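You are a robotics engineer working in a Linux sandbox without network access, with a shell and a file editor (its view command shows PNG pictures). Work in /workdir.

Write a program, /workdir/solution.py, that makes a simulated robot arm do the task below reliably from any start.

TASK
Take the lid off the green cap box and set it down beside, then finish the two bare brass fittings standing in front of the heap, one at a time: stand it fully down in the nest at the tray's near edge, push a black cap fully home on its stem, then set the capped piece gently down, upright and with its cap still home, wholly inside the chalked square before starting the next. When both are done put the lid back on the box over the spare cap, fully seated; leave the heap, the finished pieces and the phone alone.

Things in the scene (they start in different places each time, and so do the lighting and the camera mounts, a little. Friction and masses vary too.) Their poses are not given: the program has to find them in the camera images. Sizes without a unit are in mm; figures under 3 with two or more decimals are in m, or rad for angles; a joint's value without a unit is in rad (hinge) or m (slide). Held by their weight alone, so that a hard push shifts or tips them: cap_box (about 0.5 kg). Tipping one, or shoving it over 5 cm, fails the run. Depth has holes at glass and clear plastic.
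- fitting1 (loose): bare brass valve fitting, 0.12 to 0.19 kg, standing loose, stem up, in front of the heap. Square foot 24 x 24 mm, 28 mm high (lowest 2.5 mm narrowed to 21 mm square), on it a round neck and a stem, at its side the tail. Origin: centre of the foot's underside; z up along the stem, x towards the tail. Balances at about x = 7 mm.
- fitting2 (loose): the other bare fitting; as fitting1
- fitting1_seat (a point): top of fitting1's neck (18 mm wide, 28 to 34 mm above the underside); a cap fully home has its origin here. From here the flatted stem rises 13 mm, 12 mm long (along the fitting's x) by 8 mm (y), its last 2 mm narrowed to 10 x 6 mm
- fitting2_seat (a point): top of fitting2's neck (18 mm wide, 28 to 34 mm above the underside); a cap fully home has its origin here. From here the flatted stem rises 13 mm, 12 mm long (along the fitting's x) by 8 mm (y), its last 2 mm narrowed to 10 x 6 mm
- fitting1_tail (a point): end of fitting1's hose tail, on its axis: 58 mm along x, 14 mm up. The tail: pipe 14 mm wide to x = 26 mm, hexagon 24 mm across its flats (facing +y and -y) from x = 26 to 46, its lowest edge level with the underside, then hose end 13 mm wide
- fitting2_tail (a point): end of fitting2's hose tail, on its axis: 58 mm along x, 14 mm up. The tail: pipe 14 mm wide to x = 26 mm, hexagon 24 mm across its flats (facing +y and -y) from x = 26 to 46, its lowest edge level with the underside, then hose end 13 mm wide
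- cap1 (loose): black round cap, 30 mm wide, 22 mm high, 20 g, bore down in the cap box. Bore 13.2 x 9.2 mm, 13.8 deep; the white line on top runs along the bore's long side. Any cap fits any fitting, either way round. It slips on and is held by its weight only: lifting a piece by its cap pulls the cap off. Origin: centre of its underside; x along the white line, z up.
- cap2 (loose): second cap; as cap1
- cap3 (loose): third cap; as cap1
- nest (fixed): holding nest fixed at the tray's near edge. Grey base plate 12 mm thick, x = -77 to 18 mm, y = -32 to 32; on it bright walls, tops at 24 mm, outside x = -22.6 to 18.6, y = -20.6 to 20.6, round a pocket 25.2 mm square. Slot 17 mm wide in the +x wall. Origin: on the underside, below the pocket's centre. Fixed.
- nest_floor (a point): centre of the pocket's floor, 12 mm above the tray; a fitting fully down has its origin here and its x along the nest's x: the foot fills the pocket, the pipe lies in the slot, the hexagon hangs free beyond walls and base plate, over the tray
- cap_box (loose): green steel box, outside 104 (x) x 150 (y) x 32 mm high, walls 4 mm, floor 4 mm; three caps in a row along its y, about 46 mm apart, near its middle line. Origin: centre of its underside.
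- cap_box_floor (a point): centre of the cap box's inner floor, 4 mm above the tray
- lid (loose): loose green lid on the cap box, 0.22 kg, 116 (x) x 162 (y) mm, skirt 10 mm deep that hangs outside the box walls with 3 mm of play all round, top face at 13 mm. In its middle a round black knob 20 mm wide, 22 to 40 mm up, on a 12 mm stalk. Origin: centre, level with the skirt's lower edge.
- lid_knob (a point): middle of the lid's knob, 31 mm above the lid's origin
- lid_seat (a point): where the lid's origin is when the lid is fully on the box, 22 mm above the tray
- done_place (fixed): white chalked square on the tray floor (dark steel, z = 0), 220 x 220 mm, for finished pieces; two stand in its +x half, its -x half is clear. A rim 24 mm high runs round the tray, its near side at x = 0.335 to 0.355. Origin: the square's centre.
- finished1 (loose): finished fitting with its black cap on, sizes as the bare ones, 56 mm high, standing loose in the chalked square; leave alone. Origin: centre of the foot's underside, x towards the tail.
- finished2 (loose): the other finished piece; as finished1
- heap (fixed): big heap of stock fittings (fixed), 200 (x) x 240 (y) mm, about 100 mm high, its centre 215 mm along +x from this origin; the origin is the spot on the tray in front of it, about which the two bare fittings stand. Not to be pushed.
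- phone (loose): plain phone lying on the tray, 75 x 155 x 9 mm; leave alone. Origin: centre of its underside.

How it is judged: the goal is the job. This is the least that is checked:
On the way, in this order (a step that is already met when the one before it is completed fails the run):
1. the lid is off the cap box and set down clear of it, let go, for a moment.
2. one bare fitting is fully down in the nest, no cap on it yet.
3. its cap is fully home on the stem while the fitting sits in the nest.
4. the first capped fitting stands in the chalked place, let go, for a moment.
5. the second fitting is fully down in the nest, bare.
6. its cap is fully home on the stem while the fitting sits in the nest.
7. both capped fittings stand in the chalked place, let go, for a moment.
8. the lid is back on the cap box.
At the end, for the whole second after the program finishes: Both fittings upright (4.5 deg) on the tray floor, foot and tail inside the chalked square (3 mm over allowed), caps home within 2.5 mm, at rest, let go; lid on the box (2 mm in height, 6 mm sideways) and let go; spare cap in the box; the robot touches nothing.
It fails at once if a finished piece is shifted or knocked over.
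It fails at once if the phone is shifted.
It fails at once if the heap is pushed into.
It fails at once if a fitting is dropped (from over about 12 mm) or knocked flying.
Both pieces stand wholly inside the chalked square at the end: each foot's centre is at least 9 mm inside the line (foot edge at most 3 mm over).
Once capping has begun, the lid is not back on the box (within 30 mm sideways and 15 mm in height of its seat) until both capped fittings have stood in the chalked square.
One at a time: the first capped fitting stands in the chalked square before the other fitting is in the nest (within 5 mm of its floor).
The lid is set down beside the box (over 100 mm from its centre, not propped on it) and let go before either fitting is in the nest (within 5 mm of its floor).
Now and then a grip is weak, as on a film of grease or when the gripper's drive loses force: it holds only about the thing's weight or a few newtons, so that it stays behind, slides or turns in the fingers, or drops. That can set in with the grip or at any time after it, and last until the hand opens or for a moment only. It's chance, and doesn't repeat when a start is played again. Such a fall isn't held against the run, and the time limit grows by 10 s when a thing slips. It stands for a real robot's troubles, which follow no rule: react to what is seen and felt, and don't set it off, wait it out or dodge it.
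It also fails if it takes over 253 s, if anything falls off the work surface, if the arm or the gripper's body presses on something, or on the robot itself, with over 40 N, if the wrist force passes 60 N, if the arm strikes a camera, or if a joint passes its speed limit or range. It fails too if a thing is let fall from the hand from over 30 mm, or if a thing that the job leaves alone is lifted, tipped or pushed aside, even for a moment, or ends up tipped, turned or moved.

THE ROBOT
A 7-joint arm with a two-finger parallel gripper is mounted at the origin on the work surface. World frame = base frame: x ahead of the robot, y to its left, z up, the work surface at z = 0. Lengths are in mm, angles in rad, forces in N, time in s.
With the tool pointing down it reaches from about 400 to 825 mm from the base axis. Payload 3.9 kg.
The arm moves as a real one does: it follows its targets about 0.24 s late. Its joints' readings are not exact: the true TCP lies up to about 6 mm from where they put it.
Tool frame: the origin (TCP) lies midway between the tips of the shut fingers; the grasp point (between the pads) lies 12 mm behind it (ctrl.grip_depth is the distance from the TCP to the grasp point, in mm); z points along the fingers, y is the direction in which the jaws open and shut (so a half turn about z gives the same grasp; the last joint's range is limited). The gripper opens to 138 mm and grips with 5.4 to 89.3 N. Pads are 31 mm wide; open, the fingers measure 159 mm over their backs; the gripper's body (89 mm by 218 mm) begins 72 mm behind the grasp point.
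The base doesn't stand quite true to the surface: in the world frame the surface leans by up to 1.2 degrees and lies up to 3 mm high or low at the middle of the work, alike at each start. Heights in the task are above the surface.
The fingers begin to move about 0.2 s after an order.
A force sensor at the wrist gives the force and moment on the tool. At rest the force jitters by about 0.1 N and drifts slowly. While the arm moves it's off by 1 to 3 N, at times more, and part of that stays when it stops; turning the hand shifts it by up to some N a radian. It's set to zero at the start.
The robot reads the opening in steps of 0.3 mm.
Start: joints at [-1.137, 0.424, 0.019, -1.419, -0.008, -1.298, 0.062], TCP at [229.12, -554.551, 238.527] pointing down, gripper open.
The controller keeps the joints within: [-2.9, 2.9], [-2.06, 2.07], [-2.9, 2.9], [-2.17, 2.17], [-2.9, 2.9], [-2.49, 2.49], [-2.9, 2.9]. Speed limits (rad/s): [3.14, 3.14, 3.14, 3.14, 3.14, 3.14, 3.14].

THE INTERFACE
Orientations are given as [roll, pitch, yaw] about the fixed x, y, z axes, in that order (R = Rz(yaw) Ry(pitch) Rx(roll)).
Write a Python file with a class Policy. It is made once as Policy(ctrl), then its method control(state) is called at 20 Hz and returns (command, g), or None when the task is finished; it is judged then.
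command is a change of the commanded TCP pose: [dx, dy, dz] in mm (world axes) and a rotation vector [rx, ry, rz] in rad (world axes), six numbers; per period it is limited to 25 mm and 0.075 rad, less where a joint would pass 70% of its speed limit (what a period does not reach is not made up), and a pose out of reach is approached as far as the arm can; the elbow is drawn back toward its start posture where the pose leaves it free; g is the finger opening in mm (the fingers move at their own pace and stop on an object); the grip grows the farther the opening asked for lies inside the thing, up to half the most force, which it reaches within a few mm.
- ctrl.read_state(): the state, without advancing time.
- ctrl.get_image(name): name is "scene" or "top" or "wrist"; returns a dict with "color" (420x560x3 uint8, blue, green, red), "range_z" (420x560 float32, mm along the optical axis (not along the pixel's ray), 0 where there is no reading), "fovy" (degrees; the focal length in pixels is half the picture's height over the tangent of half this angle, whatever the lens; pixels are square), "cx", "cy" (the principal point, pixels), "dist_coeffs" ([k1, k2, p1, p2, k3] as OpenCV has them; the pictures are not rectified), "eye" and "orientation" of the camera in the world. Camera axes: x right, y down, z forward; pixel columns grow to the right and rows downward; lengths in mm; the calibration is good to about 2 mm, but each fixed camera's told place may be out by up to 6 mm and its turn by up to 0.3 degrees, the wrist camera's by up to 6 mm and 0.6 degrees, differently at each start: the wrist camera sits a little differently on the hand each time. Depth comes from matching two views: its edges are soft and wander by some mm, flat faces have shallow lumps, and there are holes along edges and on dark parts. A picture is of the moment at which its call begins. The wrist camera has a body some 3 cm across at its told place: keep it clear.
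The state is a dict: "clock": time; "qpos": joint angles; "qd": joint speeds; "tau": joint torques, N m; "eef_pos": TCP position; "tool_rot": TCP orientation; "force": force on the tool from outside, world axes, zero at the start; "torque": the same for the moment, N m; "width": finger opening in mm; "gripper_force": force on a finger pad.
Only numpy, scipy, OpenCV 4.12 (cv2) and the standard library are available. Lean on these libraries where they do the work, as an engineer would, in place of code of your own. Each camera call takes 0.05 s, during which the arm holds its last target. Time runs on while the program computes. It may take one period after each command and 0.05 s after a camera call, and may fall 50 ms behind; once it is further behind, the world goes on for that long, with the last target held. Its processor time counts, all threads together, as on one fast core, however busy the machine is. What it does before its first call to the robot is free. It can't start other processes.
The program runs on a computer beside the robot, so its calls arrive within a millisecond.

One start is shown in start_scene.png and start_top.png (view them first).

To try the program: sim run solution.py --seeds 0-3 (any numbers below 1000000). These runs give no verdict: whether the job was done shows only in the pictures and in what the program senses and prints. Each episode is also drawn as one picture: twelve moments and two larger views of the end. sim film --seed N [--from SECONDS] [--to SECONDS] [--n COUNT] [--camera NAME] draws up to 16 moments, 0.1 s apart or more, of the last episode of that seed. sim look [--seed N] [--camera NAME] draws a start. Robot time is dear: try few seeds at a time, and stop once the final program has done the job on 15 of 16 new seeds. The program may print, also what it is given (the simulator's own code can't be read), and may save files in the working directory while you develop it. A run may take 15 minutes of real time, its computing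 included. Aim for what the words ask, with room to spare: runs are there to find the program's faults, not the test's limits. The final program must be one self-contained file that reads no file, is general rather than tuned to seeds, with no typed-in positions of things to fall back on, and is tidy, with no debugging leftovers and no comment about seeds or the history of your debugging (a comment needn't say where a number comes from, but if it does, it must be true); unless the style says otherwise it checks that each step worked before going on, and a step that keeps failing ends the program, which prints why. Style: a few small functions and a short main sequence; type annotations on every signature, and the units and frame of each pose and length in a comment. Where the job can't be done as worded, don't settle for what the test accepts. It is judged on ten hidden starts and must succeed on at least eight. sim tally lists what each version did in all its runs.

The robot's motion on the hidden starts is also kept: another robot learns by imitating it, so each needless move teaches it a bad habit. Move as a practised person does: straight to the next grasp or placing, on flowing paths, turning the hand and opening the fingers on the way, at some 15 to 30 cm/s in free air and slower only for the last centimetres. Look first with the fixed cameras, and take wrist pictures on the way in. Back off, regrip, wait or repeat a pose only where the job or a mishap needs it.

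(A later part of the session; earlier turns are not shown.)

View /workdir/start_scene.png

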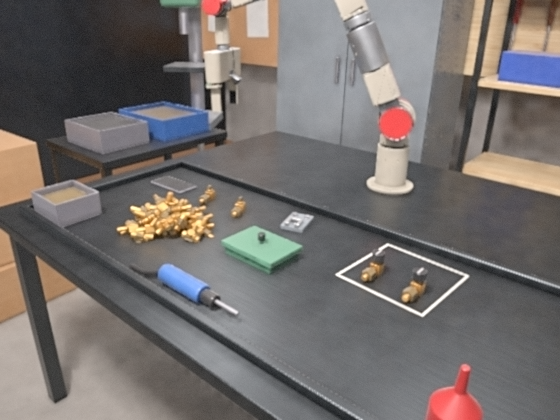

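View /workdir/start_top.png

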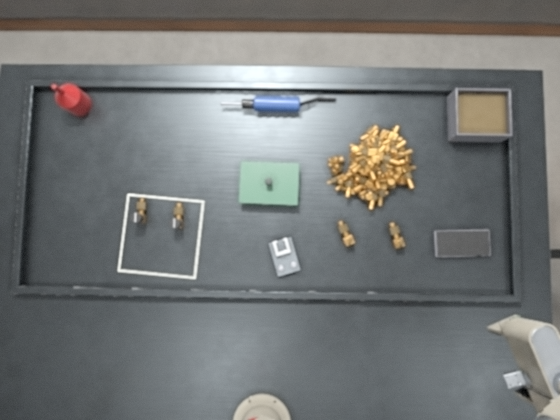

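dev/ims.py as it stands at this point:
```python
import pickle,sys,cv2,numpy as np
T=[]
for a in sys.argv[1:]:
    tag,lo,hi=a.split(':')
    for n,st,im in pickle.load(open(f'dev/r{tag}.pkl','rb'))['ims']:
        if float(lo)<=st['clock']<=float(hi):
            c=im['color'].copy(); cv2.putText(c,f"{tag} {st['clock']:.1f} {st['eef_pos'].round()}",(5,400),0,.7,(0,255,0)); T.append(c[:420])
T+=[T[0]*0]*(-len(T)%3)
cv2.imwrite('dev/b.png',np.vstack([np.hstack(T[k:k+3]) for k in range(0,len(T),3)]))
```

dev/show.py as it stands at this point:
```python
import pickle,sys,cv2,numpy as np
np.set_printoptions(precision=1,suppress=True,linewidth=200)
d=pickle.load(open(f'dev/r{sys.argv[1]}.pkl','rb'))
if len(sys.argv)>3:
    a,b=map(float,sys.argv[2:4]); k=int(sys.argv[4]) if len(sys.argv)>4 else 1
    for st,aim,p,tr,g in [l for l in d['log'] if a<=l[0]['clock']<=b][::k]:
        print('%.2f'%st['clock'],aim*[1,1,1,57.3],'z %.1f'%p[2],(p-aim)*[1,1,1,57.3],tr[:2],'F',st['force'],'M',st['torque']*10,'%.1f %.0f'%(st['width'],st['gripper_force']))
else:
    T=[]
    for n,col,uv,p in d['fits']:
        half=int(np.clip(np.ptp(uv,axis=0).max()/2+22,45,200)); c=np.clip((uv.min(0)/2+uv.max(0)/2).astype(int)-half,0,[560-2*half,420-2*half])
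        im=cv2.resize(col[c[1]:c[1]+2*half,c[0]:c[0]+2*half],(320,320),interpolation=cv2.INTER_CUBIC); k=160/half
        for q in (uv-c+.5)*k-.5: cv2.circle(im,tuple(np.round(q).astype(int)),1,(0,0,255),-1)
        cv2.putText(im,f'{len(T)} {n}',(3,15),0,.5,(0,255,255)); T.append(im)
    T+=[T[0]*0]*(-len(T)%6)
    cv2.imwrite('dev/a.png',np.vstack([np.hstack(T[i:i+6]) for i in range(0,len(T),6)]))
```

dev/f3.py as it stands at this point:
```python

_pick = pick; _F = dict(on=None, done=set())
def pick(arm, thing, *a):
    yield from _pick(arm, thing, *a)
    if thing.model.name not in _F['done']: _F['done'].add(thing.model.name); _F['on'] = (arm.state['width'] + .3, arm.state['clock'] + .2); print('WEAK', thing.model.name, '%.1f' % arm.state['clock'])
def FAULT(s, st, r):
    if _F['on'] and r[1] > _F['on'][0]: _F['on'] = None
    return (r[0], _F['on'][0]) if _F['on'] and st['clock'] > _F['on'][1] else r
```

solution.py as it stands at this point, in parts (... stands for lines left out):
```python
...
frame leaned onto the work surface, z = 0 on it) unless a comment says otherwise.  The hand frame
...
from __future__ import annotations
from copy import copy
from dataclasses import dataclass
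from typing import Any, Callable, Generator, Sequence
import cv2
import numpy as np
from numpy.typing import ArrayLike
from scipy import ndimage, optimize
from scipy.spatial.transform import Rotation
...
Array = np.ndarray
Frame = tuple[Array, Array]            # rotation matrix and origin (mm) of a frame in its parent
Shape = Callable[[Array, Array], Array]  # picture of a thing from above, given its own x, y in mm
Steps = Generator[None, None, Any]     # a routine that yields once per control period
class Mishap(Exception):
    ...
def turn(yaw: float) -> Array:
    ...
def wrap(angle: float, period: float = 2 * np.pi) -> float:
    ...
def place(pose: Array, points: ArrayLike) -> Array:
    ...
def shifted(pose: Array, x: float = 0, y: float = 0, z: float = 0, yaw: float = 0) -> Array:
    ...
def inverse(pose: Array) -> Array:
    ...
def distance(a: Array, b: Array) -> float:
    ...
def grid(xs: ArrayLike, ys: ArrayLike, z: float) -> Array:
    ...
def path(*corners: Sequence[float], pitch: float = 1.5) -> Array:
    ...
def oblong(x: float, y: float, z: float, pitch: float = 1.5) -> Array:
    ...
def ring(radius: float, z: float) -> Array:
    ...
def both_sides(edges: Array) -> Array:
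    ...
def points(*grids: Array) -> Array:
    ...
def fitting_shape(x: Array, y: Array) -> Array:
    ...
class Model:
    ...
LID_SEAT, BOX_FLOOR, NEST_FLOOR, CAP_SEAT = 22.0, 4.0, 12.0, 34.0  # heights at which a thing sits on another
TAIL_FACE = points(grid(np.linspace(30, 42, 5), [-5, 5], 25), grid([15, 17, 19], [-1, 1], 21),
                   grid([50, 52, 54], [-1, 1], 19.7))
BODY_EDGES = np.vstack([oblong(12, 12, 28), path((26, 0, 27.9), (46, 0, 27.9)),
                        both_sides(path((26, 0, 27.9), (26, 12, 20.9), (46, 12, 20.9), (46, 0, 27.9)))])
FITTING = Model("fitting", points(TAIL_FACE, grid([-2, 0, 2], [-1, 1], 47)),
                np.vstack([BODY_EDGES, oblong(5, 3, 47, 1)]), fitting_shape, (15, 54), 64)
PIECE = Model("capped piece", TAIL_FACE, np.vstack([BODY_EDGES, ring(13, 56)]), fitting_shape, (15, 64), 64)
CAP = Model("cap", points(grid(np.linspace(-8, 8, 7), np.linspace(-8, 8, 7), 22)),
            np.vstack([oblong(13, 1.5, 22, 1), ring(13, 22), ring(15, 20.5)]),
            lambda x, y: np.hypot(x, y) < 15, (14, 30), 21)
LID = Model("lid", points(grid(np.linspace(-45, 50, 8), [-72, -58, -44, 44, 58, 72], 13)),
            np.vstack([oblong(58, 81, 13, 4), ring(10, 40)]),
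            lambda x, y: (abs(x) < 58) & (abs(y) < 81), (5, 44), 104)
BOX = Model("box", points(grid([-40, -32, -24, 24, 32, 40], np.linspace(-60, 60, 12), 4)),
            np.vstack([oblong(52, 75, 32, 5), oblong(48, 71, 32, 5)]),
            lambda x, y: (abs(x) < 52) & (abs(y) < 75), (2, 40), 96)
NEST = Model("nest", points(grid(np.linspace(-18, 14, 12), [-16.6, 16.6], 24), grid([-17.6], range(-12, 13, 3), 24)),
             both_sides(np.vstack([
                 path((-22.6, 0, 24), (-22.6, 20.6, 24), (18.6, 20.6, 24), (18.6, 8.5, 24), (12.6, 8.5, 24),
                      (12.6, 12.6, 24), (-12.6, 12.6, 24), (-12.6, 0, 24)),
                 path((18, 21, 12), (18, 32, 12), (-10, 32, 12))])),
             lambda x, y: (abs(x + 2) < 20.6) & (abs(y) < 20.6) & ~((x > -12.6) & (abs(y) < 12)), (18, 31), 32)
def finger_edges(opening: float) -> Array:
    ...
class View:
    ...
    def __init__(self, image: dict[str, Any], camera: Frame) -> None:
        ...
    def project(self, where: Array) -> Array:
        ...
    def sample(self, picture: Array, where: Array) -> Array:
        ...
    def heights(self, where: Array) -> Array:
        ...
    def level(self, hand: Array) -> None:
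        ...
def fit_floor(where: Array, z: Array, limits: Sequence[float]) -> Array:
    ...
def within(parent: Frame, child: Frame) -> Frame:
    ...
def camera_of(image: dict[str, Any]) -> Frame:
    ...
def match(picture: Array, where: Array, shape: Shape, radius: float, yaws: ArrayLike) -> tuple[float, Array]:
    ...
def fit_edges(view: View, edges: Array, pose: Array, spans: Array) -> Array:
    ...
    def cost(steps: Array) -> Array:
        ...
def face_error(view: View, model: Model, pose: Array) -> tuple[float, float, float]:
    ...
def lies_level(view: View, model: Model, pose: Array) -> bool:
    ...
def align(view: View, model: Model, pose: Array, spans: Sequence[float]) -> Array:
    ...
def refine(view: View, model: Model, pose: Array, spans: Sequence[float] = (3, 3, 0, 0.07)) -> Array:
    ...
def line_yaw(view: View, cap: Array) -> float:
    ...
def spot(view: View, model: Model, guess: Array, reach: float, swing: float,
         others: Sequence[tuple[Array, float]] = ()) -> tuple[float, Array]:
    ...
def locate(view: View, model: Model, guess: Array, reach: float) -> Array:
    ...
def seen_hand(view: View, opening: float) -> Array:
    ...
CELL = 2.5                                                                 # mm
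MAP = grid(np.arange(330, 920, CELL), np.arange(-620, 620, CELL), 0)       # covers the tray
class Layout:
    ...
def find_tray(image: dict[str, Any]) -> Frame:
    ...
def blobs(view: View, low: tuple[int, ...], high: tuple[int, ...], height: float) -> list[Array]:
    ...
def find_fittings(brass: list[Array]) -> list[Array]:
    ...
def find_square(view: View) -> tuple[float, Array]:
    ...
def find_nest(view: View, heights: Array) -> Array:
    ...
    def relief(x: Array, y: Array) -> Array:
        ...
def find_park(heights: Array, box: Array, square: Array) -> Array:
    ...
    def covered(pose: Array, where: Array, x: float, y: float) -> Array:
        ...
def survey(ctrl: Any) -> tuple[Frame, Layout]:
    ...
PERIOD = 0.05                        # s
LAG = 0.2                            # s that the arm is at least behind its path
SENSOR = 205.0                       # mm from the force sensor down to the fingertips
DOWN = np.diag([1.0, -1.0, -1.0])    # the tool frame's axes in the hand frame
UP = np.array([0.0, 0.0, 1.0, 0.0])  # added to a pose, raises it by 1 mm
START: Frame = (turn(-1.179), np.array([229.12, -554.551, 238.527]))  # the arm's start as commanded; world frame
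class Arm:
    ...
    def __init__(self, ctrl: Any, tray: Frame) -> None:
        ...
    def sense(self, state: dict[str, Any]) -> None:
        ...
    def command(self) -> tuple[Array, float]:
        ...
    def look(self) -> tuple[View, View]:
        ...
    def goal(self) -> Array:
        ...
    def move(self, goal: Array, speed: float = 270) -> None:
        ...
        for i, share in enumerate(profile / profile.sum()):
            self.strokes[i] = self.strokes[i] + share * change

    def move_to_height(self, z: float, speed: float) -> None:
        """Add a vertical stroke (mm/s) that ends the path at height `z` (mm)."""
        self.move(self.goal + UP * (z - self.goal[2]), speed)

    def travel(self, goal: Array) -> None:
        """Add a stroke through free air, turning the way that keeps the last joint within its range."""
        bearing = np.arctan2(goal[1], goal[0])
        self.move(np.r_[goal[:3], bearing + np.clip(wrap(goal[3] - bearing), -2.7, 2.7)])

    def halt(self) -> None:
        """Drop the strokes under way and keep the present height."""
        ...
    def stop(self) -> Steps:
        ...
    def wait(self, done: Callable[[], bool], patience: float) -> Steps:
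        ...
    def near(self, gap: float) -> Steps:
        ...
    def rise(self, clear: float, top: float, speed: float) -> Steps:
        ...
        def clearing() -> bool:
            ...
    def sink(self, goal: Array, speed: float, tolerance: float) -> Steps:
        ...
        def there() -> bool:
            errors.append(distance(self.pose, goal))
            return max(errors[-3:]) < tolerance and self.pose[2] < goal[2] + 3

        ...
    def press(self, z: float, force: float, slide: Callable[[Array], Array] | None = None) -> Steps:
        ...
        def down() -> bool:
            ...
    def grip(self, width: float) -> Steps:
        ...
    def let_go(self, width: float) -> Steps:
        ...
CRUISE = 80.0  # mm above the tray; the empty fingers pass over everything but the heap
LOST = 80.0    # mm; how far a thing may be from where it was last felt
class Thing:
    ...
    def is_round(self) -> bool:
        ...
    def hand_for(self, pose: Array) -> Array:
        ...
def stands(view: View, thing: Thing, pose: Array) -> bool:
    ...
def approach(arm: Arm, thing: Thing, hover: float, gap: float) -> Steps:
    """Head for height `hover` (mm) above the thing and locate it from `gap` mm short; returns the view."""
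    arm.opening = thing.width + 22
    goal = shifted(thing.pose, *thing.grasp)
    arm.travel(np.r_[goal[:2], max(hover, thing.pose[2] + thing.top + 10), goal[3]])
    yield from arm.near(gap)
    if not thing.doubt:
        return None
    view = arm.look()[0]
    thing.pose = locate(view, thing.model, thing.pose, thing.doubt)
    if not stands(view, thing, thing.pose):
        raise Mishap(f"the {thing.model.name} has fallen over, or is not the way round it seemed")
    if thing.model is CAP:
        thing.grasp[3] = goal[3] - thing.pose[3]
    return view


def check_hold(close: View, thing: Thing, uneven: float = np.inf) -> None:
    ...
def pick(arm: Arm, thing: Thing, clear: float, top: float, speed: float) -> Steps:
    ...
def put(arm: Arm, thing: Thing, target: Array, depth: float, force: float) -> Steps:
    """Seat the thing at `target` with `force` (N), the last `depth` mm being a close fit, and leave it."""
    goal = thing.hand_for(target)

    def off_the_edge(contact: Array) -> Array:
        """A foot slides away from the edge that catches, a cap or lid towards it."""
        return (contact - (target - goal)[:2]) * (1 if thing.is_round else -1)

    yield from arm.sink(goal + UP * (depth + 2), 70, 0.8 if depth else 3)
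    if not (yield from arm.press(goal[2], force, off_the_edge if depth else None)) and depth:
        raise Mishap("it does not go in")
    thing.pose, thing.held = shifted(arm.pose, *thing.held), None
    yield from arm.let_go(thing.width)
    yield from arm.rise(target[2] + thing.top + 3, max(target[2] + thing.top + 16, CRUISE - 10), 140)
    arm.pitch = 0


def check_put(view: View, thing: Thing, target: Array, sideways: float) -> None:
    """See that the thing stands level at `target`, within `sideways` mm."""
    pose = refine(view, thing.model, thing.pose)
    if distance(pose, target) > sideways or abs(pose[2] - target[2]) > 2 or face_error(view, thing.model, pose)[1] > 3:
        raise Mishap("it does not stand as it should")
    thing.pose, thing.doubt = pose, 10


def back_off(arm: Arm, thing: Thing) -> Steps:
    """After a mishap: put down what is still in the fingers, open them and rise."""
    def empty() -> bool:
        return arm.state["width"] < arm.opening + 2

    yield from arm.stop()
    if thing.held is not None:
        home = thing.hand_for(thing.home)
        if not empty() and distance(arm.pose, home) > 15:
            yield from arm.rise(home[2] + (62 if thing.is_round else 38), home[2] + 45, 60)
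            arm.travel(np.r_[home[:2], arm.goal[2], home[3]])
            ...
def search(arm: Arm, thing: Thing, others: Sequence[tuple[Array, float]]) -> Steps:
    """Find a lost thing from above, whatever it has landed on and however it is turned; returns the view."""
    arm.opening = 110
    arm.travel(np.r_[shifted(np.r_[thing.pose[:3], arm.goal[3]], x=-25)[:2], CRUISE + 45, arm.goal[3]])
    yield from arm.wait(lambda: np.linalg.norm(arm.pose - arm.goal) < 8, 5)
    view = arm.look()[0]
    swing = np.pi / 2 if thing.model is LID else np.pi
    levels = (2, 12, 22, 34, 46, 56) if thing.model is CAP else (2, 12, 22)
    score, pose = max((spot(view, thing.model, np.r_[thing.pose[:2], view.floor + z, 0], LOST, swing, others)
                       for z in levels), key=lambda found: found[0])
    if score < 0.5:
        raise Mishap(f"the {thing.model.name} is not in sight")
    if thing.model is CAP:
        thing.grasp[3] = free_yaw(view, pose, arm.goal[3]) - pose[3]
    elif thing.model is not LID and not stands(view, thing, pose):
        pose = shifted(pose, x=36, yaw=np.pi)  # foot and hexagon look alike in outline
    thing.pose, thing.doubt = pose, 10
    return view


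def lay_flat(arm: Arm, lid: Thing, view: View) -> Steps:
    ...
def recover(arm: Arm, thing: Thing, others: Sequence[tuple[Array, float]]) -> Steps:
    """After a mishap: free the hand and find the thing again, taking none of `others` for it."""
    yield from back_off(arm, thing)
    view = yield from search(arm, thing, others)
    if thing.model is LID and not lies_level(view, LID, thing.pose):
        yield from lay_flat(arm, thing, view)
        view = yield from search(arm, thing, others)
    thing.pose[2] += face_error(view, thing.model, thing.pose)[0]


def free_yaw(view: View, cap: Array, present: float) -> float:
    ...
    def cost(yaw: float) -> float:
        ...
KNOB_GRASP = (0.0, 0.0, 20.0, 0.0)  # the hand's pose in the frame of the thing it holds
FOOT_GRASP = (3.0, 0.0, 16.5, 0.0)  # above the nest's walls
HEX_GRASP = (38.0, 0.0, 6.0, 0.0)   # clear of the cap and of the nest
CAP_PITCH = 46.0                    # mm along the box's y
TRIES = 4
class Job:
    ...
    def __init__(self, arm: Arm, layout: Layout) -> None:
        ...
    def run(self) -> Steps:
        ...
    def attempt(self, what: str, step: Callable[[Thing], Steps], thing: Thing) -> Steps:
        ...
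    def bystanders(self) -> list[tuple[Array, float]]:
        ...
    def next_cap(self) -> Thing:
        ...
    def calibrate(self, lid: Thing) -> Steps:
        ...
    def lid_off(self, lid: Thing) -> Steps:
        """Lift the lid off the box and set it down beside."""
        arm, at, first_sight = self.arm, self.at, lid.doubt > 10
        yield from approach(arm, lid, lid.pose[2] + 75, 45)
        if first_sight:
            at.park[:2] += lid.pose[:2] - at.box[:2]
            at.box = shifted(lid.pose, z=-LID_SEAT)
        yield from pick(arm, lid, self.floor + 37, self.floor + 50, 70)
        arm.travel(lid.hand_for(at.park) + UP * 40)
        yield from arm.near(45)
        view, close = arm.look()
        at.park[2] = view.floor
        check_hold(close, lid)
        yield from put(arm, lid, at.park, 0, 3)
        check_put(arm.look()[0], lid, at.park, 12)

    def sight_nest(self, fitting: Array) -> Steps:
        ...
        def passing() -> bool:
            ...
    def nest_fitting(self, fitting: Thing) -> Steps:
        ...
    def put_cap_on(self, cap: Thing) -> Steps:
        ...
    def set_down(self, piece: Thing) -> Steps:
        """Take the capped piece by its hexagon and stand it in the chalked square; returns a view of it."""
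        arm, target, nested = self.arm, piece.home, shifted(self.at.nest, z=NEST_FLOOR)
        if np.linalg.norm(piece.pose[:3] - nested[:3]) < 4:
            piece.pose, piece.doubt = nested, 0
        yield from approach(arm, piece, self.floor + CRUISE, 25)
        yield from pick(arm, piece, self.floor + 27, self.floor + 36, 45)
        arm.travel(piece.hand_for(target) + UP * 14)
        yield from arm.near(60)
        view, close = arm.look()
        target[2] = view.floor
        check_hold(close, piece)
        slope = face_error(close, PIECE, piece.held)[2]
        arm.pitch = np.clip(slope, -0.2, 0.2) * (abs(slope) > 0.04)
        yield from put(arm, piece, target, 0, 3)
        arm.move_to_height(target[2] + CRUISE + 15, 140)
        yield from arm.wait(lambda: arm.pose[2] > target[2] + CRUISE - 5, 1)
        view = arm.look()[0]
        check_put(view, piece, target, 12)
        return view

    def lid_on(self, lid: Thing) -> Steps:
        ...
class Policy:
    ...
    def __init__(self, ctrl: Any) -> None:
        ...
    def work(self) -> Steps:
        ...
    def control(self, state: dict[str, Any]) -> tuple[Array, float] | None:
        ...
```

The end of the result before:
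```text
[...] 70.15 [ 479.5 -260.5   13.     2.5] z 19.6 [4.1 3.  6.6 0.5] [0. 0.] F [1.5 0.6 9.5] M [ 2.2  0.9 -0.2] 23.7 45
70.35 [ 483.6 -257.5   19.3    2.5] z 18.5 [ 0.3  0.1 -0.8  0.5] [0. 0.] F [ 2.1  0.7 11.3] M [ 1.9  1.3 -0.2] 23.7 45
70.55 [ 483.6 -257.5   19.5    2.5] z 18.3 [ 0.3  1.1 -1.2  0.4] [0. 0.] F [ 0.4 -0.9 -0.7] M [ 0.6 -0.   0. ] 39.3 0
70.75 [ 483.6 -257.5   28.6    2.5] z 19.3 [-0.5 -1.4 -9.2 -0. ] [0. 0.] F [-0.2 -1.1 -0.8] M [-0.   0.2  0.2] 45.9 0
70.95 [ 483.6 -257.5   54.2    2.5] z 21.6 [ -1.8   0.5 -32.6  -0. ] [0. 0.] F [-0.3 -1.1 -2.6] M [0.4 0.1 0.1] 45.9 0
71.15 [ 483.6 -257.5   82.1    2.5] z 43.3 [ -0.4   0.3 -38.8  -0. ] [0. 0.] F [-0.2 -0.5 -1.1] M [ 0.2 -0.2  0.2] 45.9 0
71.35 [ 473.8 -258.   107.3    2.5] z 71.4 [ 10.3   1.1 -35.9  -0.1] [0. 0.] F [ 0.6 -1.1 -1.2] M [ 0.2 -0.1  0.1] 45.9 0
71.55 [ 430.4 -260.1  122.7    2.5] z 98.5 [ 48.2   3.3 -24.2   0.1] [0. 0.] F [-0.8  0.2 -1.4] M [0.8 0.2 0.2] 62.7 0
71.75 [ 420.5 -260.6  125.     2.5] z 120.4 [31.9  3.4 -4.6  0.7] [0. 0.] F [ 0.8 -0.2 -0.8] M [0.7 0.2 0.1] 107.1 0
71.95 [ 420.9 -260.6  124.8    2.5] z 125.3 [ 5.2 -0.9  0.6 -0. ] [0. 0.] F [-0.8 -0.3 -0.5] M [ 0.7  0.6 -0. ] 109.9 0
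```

```bash
cd /workdir && python3 - <<'E'
import pickle,numpy as np
np.set_printoptions(precision=2,suppress=True,linewidth=200)
L=pickle.load(open('dev/r54384.pkl','rb'))['log']
qd=np.array([l[0]['qd'] for l in L]); t=np.array([l[0]['clock'] for l in L]); q=np.array([l[0]['qpos'] for l in L])
for i in np.flatnonzero((t>37.7)&(t<39)): print('%.2f'%t[i],qd[i],(q[i]-q[i-1])/(t[i]-t[i-1]),L[i][1],L[i][0]['force'])
print(abs(qd).max(0), t[abs(qd).argmax(0)])
E
```

```text
37.75 [ 0.03 -0.08 -0.03  0.04  0.03 -0.11 -0.03] [ 0.03 -0.08 -0.03  0.04  0.03 -0.11 -0.03] [497.35  11.76  49.4   -0.33] [ 1.87 -1.29 -2.94]
37.85 [ 0.02 -0.07 -0.03  0.03  0.02 -0.12 -0.02] [ 0.03 -0.08 -0.03  0.02  0.04 -0.14 -0.03] [497.31  10.59  50.57  -0.32] [-1.04 -0.3  -1.68]
37.90 [ 0.02 -0.06 -0.03  0.03  0.02 -0.06 -0.02] [ 0.02 -0.07 -0.03  0.03  0.02 -0.08 -0.02] [497.23   7.68  51.22  -0.32] [-1.19 -0.63 -3.06]
37.95 [ 0.01 -0.06 -0.02  0.03  0.02 -0.02 -0.03] [ 0.02 -0.06 -0.03  0.03  0.02 -0.04 -0.03] [497.07   2.37  51.34  -0.32] [-0.7  -0.44 -2.44]
38.00 [ 0.   -0.05 -0.02  0.03  0.02 -0.05 -0.06] [ 0.01 -0.05 -0.02  0.04  0.02 -0.04 -0.04] [496.84  -5.59  51.04  -0.31] [ 0.32 -0.1  -2.11]
38.05 [-0.02 -0.04 -0.02  0.02  0.02 -0.06 -0.12] [-0.   -0.05 -0.03  0.03  0.02 -0.06 -0.09] [496.53 -15.95  50.44  -0.3 ] [ 0.15  0.15 -1.76]
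38.10 [-0.04 -0.03 -0.02  0.01  0.02 -0.04 -0.19] [-0.03 -0.04 -0.02  0.02  0.02 -0.05 -0.15] [496.17 -28.05  49.69  -0.28] [ 0.18 -0.02 -1.  ]
38.15 [-0.05 -0.02 -0.03  0.01  0.1   0.01 -0.08] [-0.06 -0.03 -0.01  0.01  0.03 -0.02  0.01] [495.78 -41.07  48.89  -0.27] [ 0.37  0.67 -1.83]
38.20 [-0.16 -0.02  0.08  0.01  0.16  0.01 -0.48] [-0.07 -0.02  0.03  0.01  0.07  0.01 -0.38] [495.39 -54.34  48.08  -0.26] [ 1.1   7.07 -1.77]
38.25 [-0.28 -0.   -0.    0.05  0.16  0.01 -0.25] [-0.23 -0.01  0.02  0.03  0.18  0.03 -0.28] [495.   -67.61  47.26  -0.24] [ 2.99 17.98 -0.78]
38.30 [-0.3  -0.01  0.12  0.05 -0.58 -0.09 -1.48] [-0.3  -0.01  0.04  0.06  0.11  0.04 -0.43] [494.6  -80.88  46.44  -0.23] [ 6.96 31.73 -1.2 ]
38.35 [-0.66  0.02 -0.07 -0.04 -0.07 -0.12 -1.  ] [-0.5   0.   -0.08 -0.02 -0.21 -0.08 -0.88] [494.21 -94.15  45.63  -0.22] [-0.74  0.71  0.78]
38.40 [-0.6   0.01 -0.15 -0.05  0.02  0.11 -0.47] [-0.69  0.02 -0.03 -0.01 -0.05 -0.14 -0.94] [ 493.82 -107.42   44.81   -0.2 ] [-1.38 -0.01 -5.33]
38.45 [-0.56 -0.05 -0.07  0.01  0.02  0.02 -0.79] [-0.51 -0.01 -0.18  0.01 -0.03  0.   -0.54] [ 493.42 -120.69   44.     -0.19] [-1.11 -1.75 -1.7 ]
38.50 [-0.55  0.04  0.01  0.04  0.06  0.02 -0.89] [-0.53  0.   -0.05  0.03 -0.01  0.01 -0.76] [ 493.03 -133.96   43.18   -0.18] [-1.62 -2.06 -1.93]
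38.55 [-0.55  0.03  0.11  0.06  0.01 -0.02 -0.8 ] [-0.54  0.04  0.06  0.04  0.    0.01 -0.79] [ 492.64 -147.23   42.36   -0.16] [-1.69 -1.82 -3.08]
38.60 [-0.55  0.06  0.19  0.07 -0.02  0.02 -0.77] [-0.54  0.04  0.15  0.07 -0.   -0.02 -0.78] [ 492.24 -160.5    41.55   -0.15] [-1.71 -2.42 -3.11]
38.65 [-0.44  0.06  0.02  0.08 -0.05  0.09 -0.73] [-0.44  0.08  0.03  0.09 -0.01  0.06 -0.73] [ 491.85 -173.77   40.73   -0.13] [-0.89 -2.6  -3.86]
38.70 [-0.46  0.08  0.02  0.12 -0.03  0.04 -0.78] [-0.45  0.07  0.02  0.11 -0.    0.05 -0.79] [ 491.46 -187.04   39.91   -0.12] [-0.28 -0.75 -2.31]
38.75 [-0.55  0.1   0.02  0.14 -0.02 -0.02 -0.73] [-0.52  0.09  0.05  0.13  0.    0.01 -0.77] [ 491.06 -200.31   39.1    -0.11] [ 0.85  0.75 -1.45]
38.80 [-0.58  0.1   0.03  0.14 -0.03 -0.06 -0.79] [-0.57  0.1   0.02  0.14 -0.03 -0.04 -0.76] [ 490.67 -213.58   38.28   -0.09] [ 0.56 -1.02 -2.56]
38.85 [-0.59  0.12  0.04  0.16 -0.02 -0.05 -0.76] [-0.58  0.11  0.04  0.15 -0.02 -0.06 -0.77] [ 490.28 -226.85   37.47   -0.08] [ 0.66 -0.74 -2.05]
38.90 [-0.59  0.12  0.05  0.19 -0.03 -0.06 -0.75] [-0.59  0.12  0.04  0.18 -0.02 -0.05 -0.75] [ 489.88 -240.12   36.65   -0.07] [-0.01 -0.42 -2.84]
38.95 [-0.59  0.13  0.05  0.2  -0.03 -0.07 -0.74] [-0.59  0.13  0.05  0.19 -0.03 -0.06 -0.75] [ 489.49 -253.39   35.83   -0.05] [ 1.26 -0.76 -2.73]
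[0.66 0.41 0.34 0.67 0.58 0.45 1.48] [38.35 56.5  14.68 56.4  38.3  39.95 38.3 ]
```

```bash
cd /workdir && python3 - <<'E'
s=open('solution.py').read()
def rep(a,b):
    global s
    assert s.count(a)==1,(s.count(a),a); s=s.replace(a,b)
rep('''            return max(errors[-3:]) < tolerance and self.pose[2] < goal[2] + 3
''','''            touching = self.held is not None and self.state["force"][2] > 7
            return max(errors[-3:]) < tolerance and (touching or self.pose[2] < goal[2] + 3)
''')
rep("0.8 if depth else 3)","0.8 if depth else 4)")
rep('''        yield from approach(arm, lid, lid.pose[2] + 75, 45)
        if first_sight:
            at.park[:2] += lid.pose[:2] - at.box[:2]
            at.box = shifted(lid.pose, z=-LID_SEAT)
''','''        view = yield from approach(arm, lid, lid.pose[2] + 75, 45)
        if first_sight:
            at.park[:2] += lid.pose[:2] - at.box[:2]
            at.box = shifted(lid.pose, z=-LID_SEAT)
        if distance(lid.pose, at.park) < 12:  # a mishap has left it there
            return check_put(view, lid, at.park, 12)
''')
rep('''        yield from approach(arm, piece, self.floor + CRUISE, 25)
        yield from pick(arm, piece, self.floor + 27, self.floor + 36, 45)
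''','''        view = yield from approach(arm, piece, self.floor + CRUISE, 25)
        if distance(piece.pose, target) < 12:  # a mishap has left it there
            check_put(view, piece, target, 12)
            return view
        yield from pick(arm, piece, self.floor + 36, self.floor + 45, 55)
''')
rep('''            return check_put(view, lid, at.park, 12)
''','''            check_put(view, lid, at.park, 12)
            return
''')
rep('''and locate it from `gap` mm short; returns the view."""''','''and, if in doubt, locate it from `gap` mm short; returns the view."""''')
open('solution.py','w').write(s)
E
sed -i "s/done=set())/done={'lid','fitting','cap'})/" dev/f2.py dev/f3.py
cat solution.py dev/wrap.py dev/f3.py > dev/t3.py; sim run dev/t3.py --seeds 18 | grep -v drawn
cat solution.py dev/wrap.py dev/f2.py > dev/t2.py; sim run dev/t2.py --seeds 20-21 | grep -v drawn
```

```text
seed 18: ran (36.08 s, 0.07 s of it while the program computed)
  peaks (forces smoothed over 0.04 s; joint_speed as a share of its limit): {'wrist_N': 25.68, 'joint_speed': 0.38}
  printed:
    WEAK capped piece 29.8
      held cappe [-33.36   0.     6.39   0.  ] [ 1.58 16.49 -0.61]
      blocked 33.3 10.72913203897206
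      put cappe [-0.55 -1.69  1.02  0.1 ] slope 1.0 felt [-0.65 -1.96 10.73]
    Giving up: the cap is not where it should be.
      weak (30.38, 3) (33.98, 0) 72
    tag 54384
1 run
seed 20: ran (42.33 s, 0.28 s of it while the program computed)
  peaks (forces smoothed over 0.04 s; joint_speed as a share of its limit): {'wrist_N': 25.61, 'joint_speed': 0.37}
  printed:
    DROP capped piece 30.2 52.0
    30.6 s, trying to set the piece down: it slips out of the fingers
    36.1 s, trying to set the piece down: the hand has run into something
    38.9 s, trying to set the piece down: the capped piece has fallen over, or is not the way round it seemed
    40.9 s, trying to set the piece down: the capped piece has fallen over, or is not the way round it seemed
    Giving up: could not set the piece down in 4 tries.
      weak (35.98, 1) (36.88, 0) 19
    tag 66211
seed 21: ran (45.96 s, 0.26 s of it while the program computed)
  peaks (forces smoothed over 0.04 s; joint_speed as a share of its limit): {'wrist_N': 17.75, 'joint_speed': 0.42}
  printed:
    DROP capped piece 32.9 89.0
    33.4 s, trying to set the piece down: it slips out of the fingers
    38.2 s, trying to set the piece down: the capped piece has fallen over, or is not the way round it seemed
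    42.4 s, trying to set the piece down: the capped piece has fallen over, or is not the way round it seemed
    44.6 s, trying to set the piece down: the capped piece has fallen over, or is not the way round it seemed
    Giving up: could not set the piece down in 4 tries.
      weak (33.31, 0) (33.31, 0) 1
    tag 65899
2 run
```

```bash
cd /workdir && python3 dev/ims.py 54384:30:37 66211:30:39 65899:33:40;  python3 dev/show.py 54384 30 34.5 3
```

View /workdir/dev/b.png

```text
30.02 [497.    2.5  60.  -17.8] z 52.7 [ 0.1  9.8 -7.3 -0.6] [0. 0.] F [ 1.3 -0.7 -2.6] M [ 0.3 -0.7 -0.1] 23.7 45
30.18 [496.1 -28.   57.7 -16. ] z 57.4 [ 0.9 38.2 -0.3 -1.9] [0. 0.] F [ 0.5 -0.1 -2.6] M [ 0.6 -0.5 -0. ] 23.7 45
30.32 [494.9 -67.5  54.3 -13.7] z 58.6 [ 2.2 67.9  4.3 -2.9] [0. 0.] F [ 0.6  2.6 -2.5] M [ 2.9 -1.  -0.1] 24.0 5
30.48 [ 493.7 -107.4   50.8  -11.4] z 58.3 [ 2.2 75.4  7.5 -3.6] [0. 0.] F [-1.1  1.3 -1.8] M [ 1.9  0.3 -0.1] 24.0 1
30.62 [ 492.6 -147.2   47.4   -9.1] z 58.0 [ 3.8 77.1 10.6 -3.9] [0. 0.] F [-1.  -1.9 -2.1] M [-0.3  0.1  0.1] 24.0 1
30.77 [ 491.4 -187.    43.9   -6.8] z 55.6 [ 5.  76.3 11.7 -4.3] [0. 0.] F [-0.6  1.1  1.1] M [2.2 0.2 0.1] 24.0 1
30.93 [ 490.2 -226.8   40.5   -4.5] z 52.4 [ 5.2 75.7 12.  -4.5] [0. 0.] F [ 0.4 -1.9  0.7] M [ 1.6 -0.1  0. ] 24.0 1
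31.07 [ 489.  -266.6   37.    -2.1] z 49.1 [ 5.2 76.  12.1 -4.5] [0. 0.] F [-0.6 -0.2  2.6] M [ 1.9 -0.   0.1] 24.0 1
31.23 [ 487.8 -306.2   33.6    0.2] z 45.7 [ 4.3 76.1 12.1 -4.5] [0. 0.] F [1.3 0.  0.9] M [ 1.8 -0.  -0.1] 24.0 1
31.38 [ 486.9 -336.6   31.     1.9] z 42.3 [ 3.6 67.  11.3 -4. ] [0. 0.] F [ 0.4 -0.5  0.5] M [ 1.4 -0.1  0.1] 24.0 1
31.57 [ 484.5 -346.1   29.7    2.5] z 38.2 [ 2.7 26.   8.6 -2.4] [0. 0.] F [0.7 0.5 0.8] M [ 1.7 -0.5  0.1] 24.0 1
31.73 [ 482.4 -346.5   24.5    2.5] z 37.0 [ 1.6  4.9 12.6 -1.3] [0. 0.] F [-0.5 -1.5 -0.4] M [ 0.1  0.4 -0. ] 24.0 1
31.88 [ 482.4 -346.5   14.8    2.5] z 31.8 [ 5.6  0.3 17.1 -0.4] [0. 0.] F [-0.1 -0.2  1.6] M [ 1.5 -0.1  0.1] 24.0 1
32.02 [ 482.4 -346.5    7.5    2.5] z 23.8 [ 2.7  0.2 16.3 -0.1] [0. 0.] F [ 0.  -0.8 -0.3] M [1.1 1.7 0.1] 24.0 0
32.17 [ 482.4 -346.5    6.1    2.5] z 15.5 [ 1.6 -0.9  9.5 -0.2] [0. 0.] F [0.4 0.5 0. ] M [1.5 1.6 0.2] 24.0 0
32.33 [ 482.4 -346.5   21.3    2.5] z 14.5 [ 1.4 -1.6 -6.8 -0.3] [0. 0.] F [-6.4  5.9 25.8] M [12.1  9.6  0.9] 24.0 15
32.48 [ 482.4 -346.8   17.6    2.5] z 15.8 [ 1.3 -1.1 -1.8 -0.2] [0. 0.] F [-0.1 -0.  -1.9] M [0.3 2.8 0. ] 24.0 0
32.62 [ 482.5 -347.5   15.8    2.5] z 18.1 [ 0.5 -0.2  2.3 -0.2] [0. 0.] F [ 0.4 -0.6 -0.8] M [-0.1  2.1 -0.1] 24.0 0
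32.77 [ 482.6 -348.1   14.     2.5] z 17.7 [-0.3  1.   3.7 -0.1] [0. 0.] F [ 0.5 -0.  -0.8] M [ 0.1  2.8 -0.1] 24.0 0
32.92 [ 482.7 -348.7   12.2    2.5] z 17.8 [-0.5  0.8  5.5 -0.1] [0. 0.] F [ 0.2 -0.1 -1.1] M [0.8 2.5 0. ] 24.0 0
33.08 [ 482.8 -349.4   10.     2.5] z 15.9 [-1.   1.   5.9 -0. ] [0. 0.] F [ 0.5 -0.7 -0.4] M [ 0.2  2.  -0. ] 24.0 0
33.23 [ 482.8 -349.5   18.4    2.5] z 14.8 [-1.1  1.1 -3.6 -0. ] [0. 0.] F [-4.   3.6 20.5] M [8.6 4.8 1.3] 24.0 11
33.38 [ 481.7 -348.5   15.8    2.5] z 14.8 [-0.  0. -1. -0.] [0. 0.] F [-4.5  3.3 18. ] M [8.1 6.7 1. ] 24.0 10
33.52 [ 481.7 -348.5   15.8    2.5] z 14.9 [-0.   0.  -0.9 -0. ] [0. 0.] F [-1.8  1.1 11.8] M [3.3 3.  0.4] 24.0 7
33.67 [ 481.7 -348.5   16.5    2.5] z 14.9 [ 0.3  3.  -1.6  0.1] [0. 0.] F [-5.2  3.8 14.5] M [ 5.2 10.4 -0.4] 43.6 8
33.83 [ 481.7 -348.5   24.6    2.5] z 14.8 [ 0.2  4.  -9.8  0.2] [0. 0.] F [-4.7  4.1 15.9] M [ 7.5  8.1 -0.1] 45.6 8
33.98 [ 481.7 -348.5   42.5    2.5] z 15.3 [ -0.1   4.4 -27.2   0.4] [0. 0.] F [ 1.5 -0.6  0.1] M [-0.7  0.4 -0.1] 45.9 0
34.12 [ 481.7 -348.5   62.3    2.5] z 25.0 [ -3.1   2.6 -37.4   0.2] [0. 0.] F [ 0.1 -0.4 -1.3] M [ 0.2  2.4 -0.1] 45.9 0
34.27 [ 481.7 -348.5   78.1    2.5] z 44.8 [ -1.8  -0.3 -33.3  -0. ] [0. 0.] F [ 1.3 -1.  -1. ] M [0.2 2.5 0.1] 45.9 0
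34.42 [ 481.7 -348.5   93.8    2.5] z 64.0 [ -0.6  -0.1 -29.8  -0.2] [0. 0.] F [ 0.3 -1.1 -0.2] M [0.1 2.7 0. ] 45.9 0
```

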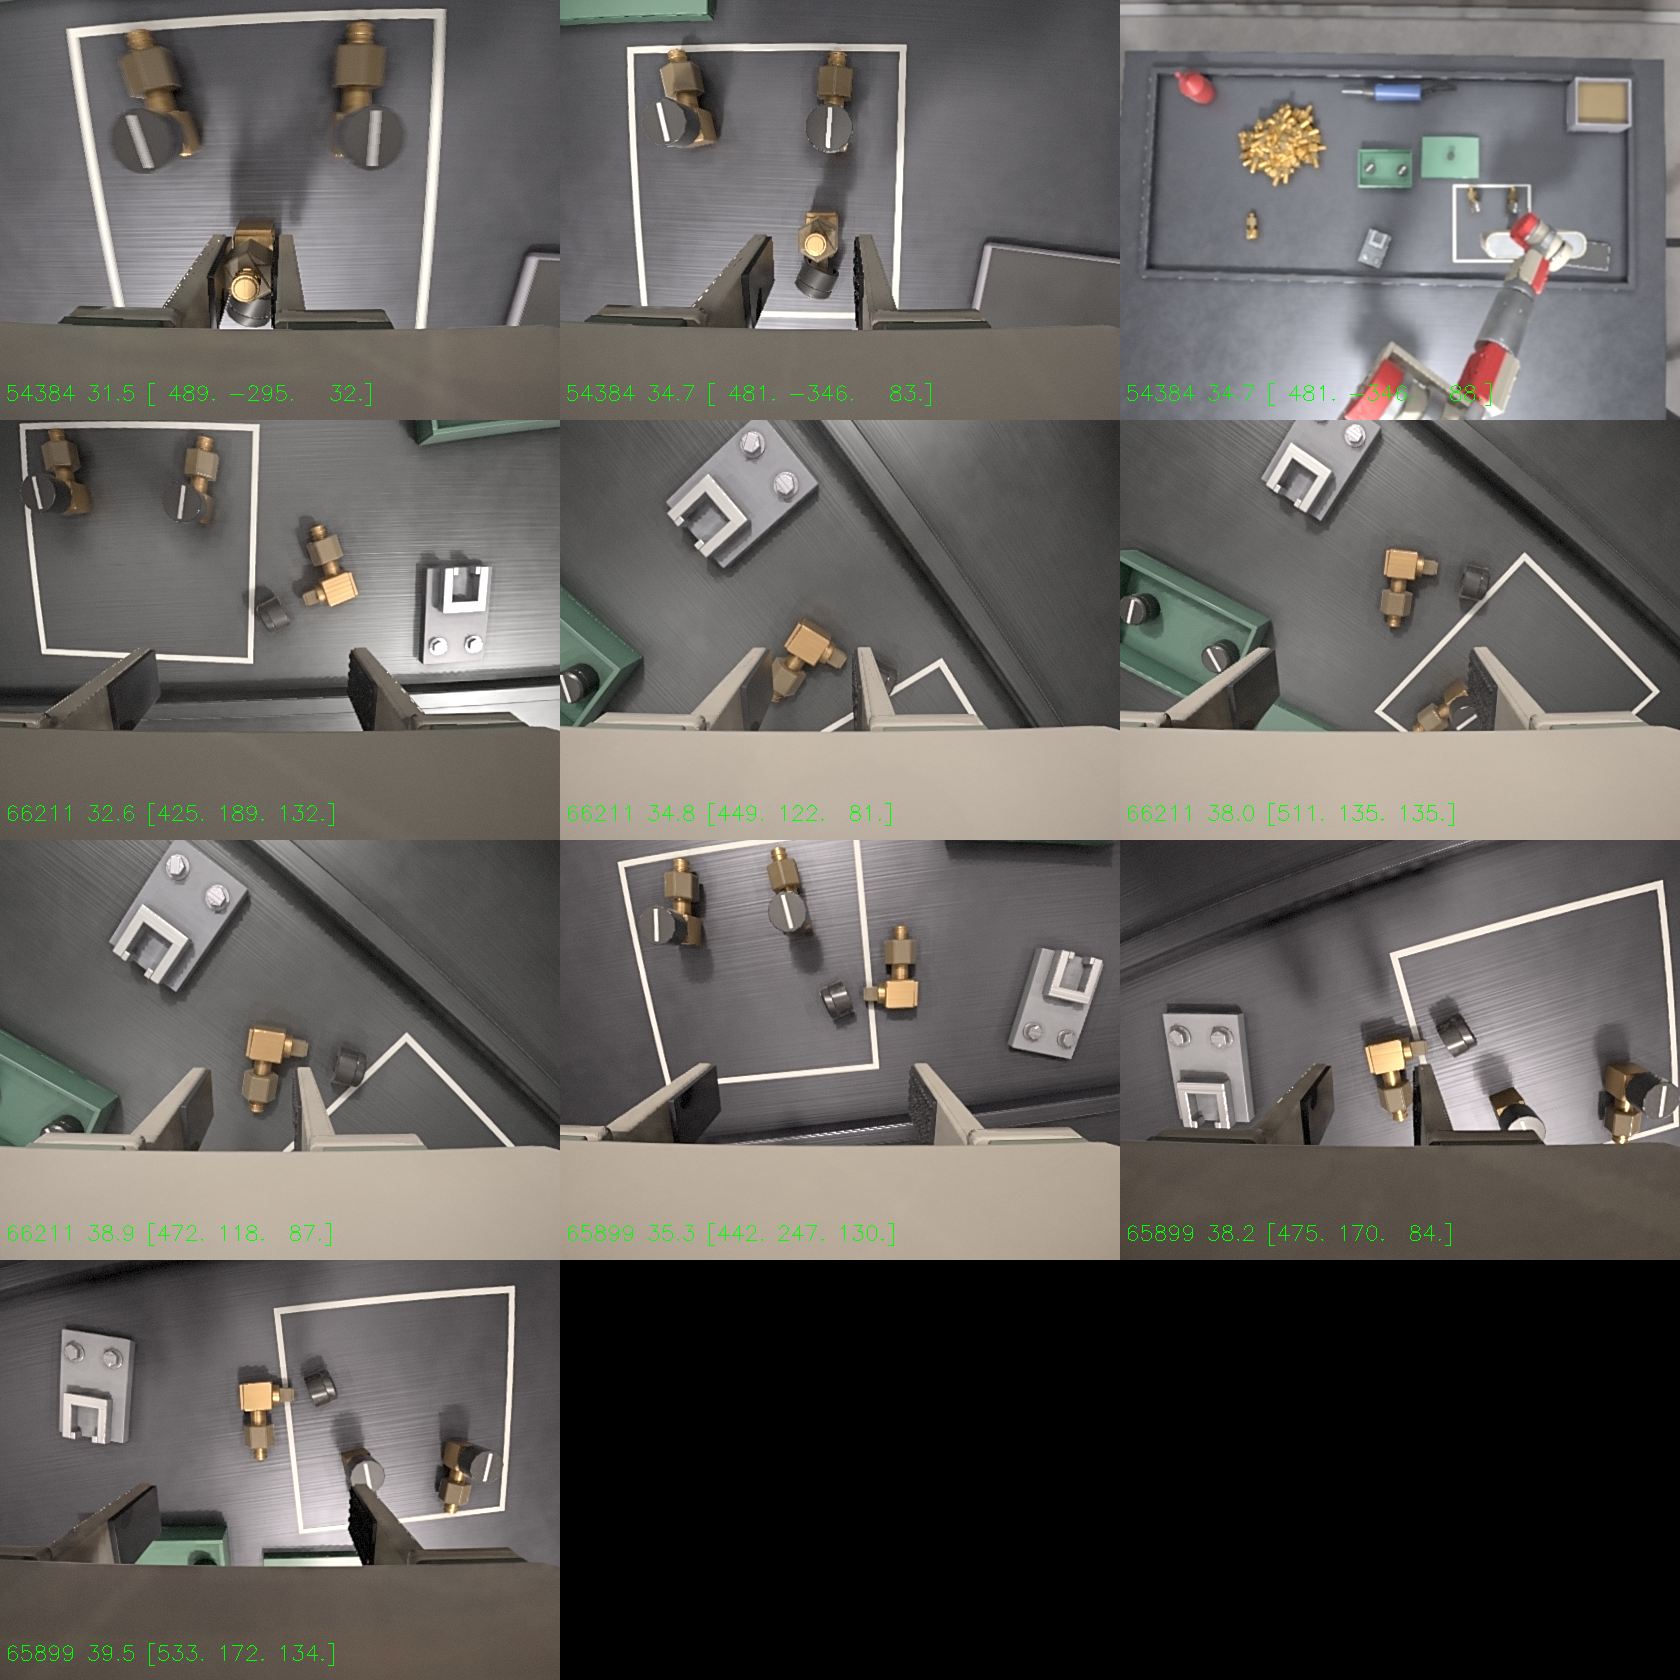

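```bash
cd /workdir && python3 - <<'E'
s=open('solution.py').read()
def rep(a,b):
    global s
    assert s.count(a)==1,(s.count(a),a); s=s.replace(a,b)
rep('''        yield from pick(arm, piece, self.floor + 36, self.floor + 45, 55)
        arm.travel(piece.hand_for(target) + UP * 14)
''','''        yield from pick(arm, piece, self.floor + 27, self.floor + 36, 45)
        arm.travel(piece.hand_for(target) + UP * 12, 200)  # low, so that in a weak grip the foot cannot swing far
''')
rep('''    def travel(self, goal: Array) -> None:
        """Add a stroke through free air, turning''','''    def travel(self, goal: Array, speed: float = 270) -> None:
        """Add a stroke (mm/s) through free air, turning''')
rep("-2.7, 2.7)])","-2.7, 2.7)], speed)")
rep('''    thing.pose, thing.doubt = pose, 10
    return view


def lay_flat''','''    thing.pose, thing.doubt = pose, 10
    return view


def lay_flat''')
rep('''    thing.pose[2] += face_error(view, thing.model, thing.pose)[0]
''','''    thing.pose[2] += face_error(view, thing.model, thing.pose)[0]
    if not stands(view, thing, thing.pose) or (thing.model is CAP and not lies_level(view, CAP, thing.pose)):
        raise Mishap(f"the {thing.model.name} has fallen over")
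''')
rep('''            yield from arm.rise(home[2] + (62 if thing.is_round else 38), home[2] + 45, 60)
''','''            yield from arm.rise(home[2] + (62 if thing.is_round else 30), 0, 60)
''')
open('solution.py','w').write(s)
E
cat solution.py dev/wrap.py dev/f3.py > dev/t3.py; sim run dev/t3.py --seeds 18 | grep -v drawn
sed -i "s/done={'lid','fitting','cap'})/done={'capped piece','fitting','cap'})/; s/if thing.model.name not in _F\['done'\]:/if thing.model.name not in _F['done'] and arm.state['clock'] > 30:/; s/> far - 35/> far + 10/" dev/f2.py
cat solution.py dev/wrap.py dev/f2.py > dev/t2.py; sim run dev/t2.py --seeds 20 | grep -v drawn
```

```text
seed 18: ran (74.91 s, 0.16 s of it while the program computed)
  peaks (forces smoothed over 0.04 s; joint_speed as a share of its limit): {'wrist_N': 16.34, 'joint_speed': 0.38}
  printed:
    WEAK capped piece 29.8
      held cappe [-37.64   0.    -5.89   0.  ] [-6.52 15.02  0.38]
    31.8 s, trying to set the piece down: it slides or turns in the fingers
      blocked 33.3 13.446175285598798
      weak (30.33, 2) (33.53, 2) 55
    tag 54384
1 run
seed 20: ran (124.88 s, 0.48 s of it while the program computed)
  peaks (forces smoothed over 0.04 s; joint_speed as a share of its limit): {'wrist_N': 28.94, 'joint_speed': 0.39}
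  printed:
      held cap [-0.28  0.   -2.5   1.47] [ 0.03  0.47 -0.01]
    38.4 s, picking the fitting: the grip has gone weak
    40.2 s, picking the fitting: the grip has gone weak
      held fitti [ -3.21   0.   -19.31   0.  ] [ 0.    0.73 -0.  ]
      held fitti [ -2.58   0.   -19.11   0.  ] [ 0.01  0.3  -0.  ]
      held fitti [ -2.58   0.   -19.21   0.  ] [-0.    0.25 -0.  ]
      slid at 54.0 for 101 ticks
      blocked 59.7 11.000126107293184
    59.7 s, trying to cap the fitting: it does not go in
      blocked 65.2 26.303155866408535
    DROP lid 85.4 52.0
    85.7 s, trying to put the lid back: the lid is not where it should be
      blocked 93.8 8.142670603801392
      slid at 100.5 for 36 ticks
      put lid [-2.98  6.31  0.06  0.78] slope 0.2 felt [-3.11  6.1  -0.31]
    104.2 s, trying to put the lid back: it does not stand as it should
      slid at 110.1 for 41 ticks
      put lid [-3.61  6.35 -0.08 -0.03] slope 0.3 felt [-4.68  6.12 -0.06]
    114.2 s, trying to put the lid back: it does not stand as it should
      slid at 120.1 for 31 ticks
      put lid [-3.78  7.15  0.04 -0.01] slope 0.6 felt [-4.18  6.91  0.1 ]
    123.4 s, trying to put the lid back: it does not stand as it should
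    Giving up: could not put the lid back in 4 tries.
      weak (38.48, 5) (65.72, 1) 24
    tag 66211
1 run
```

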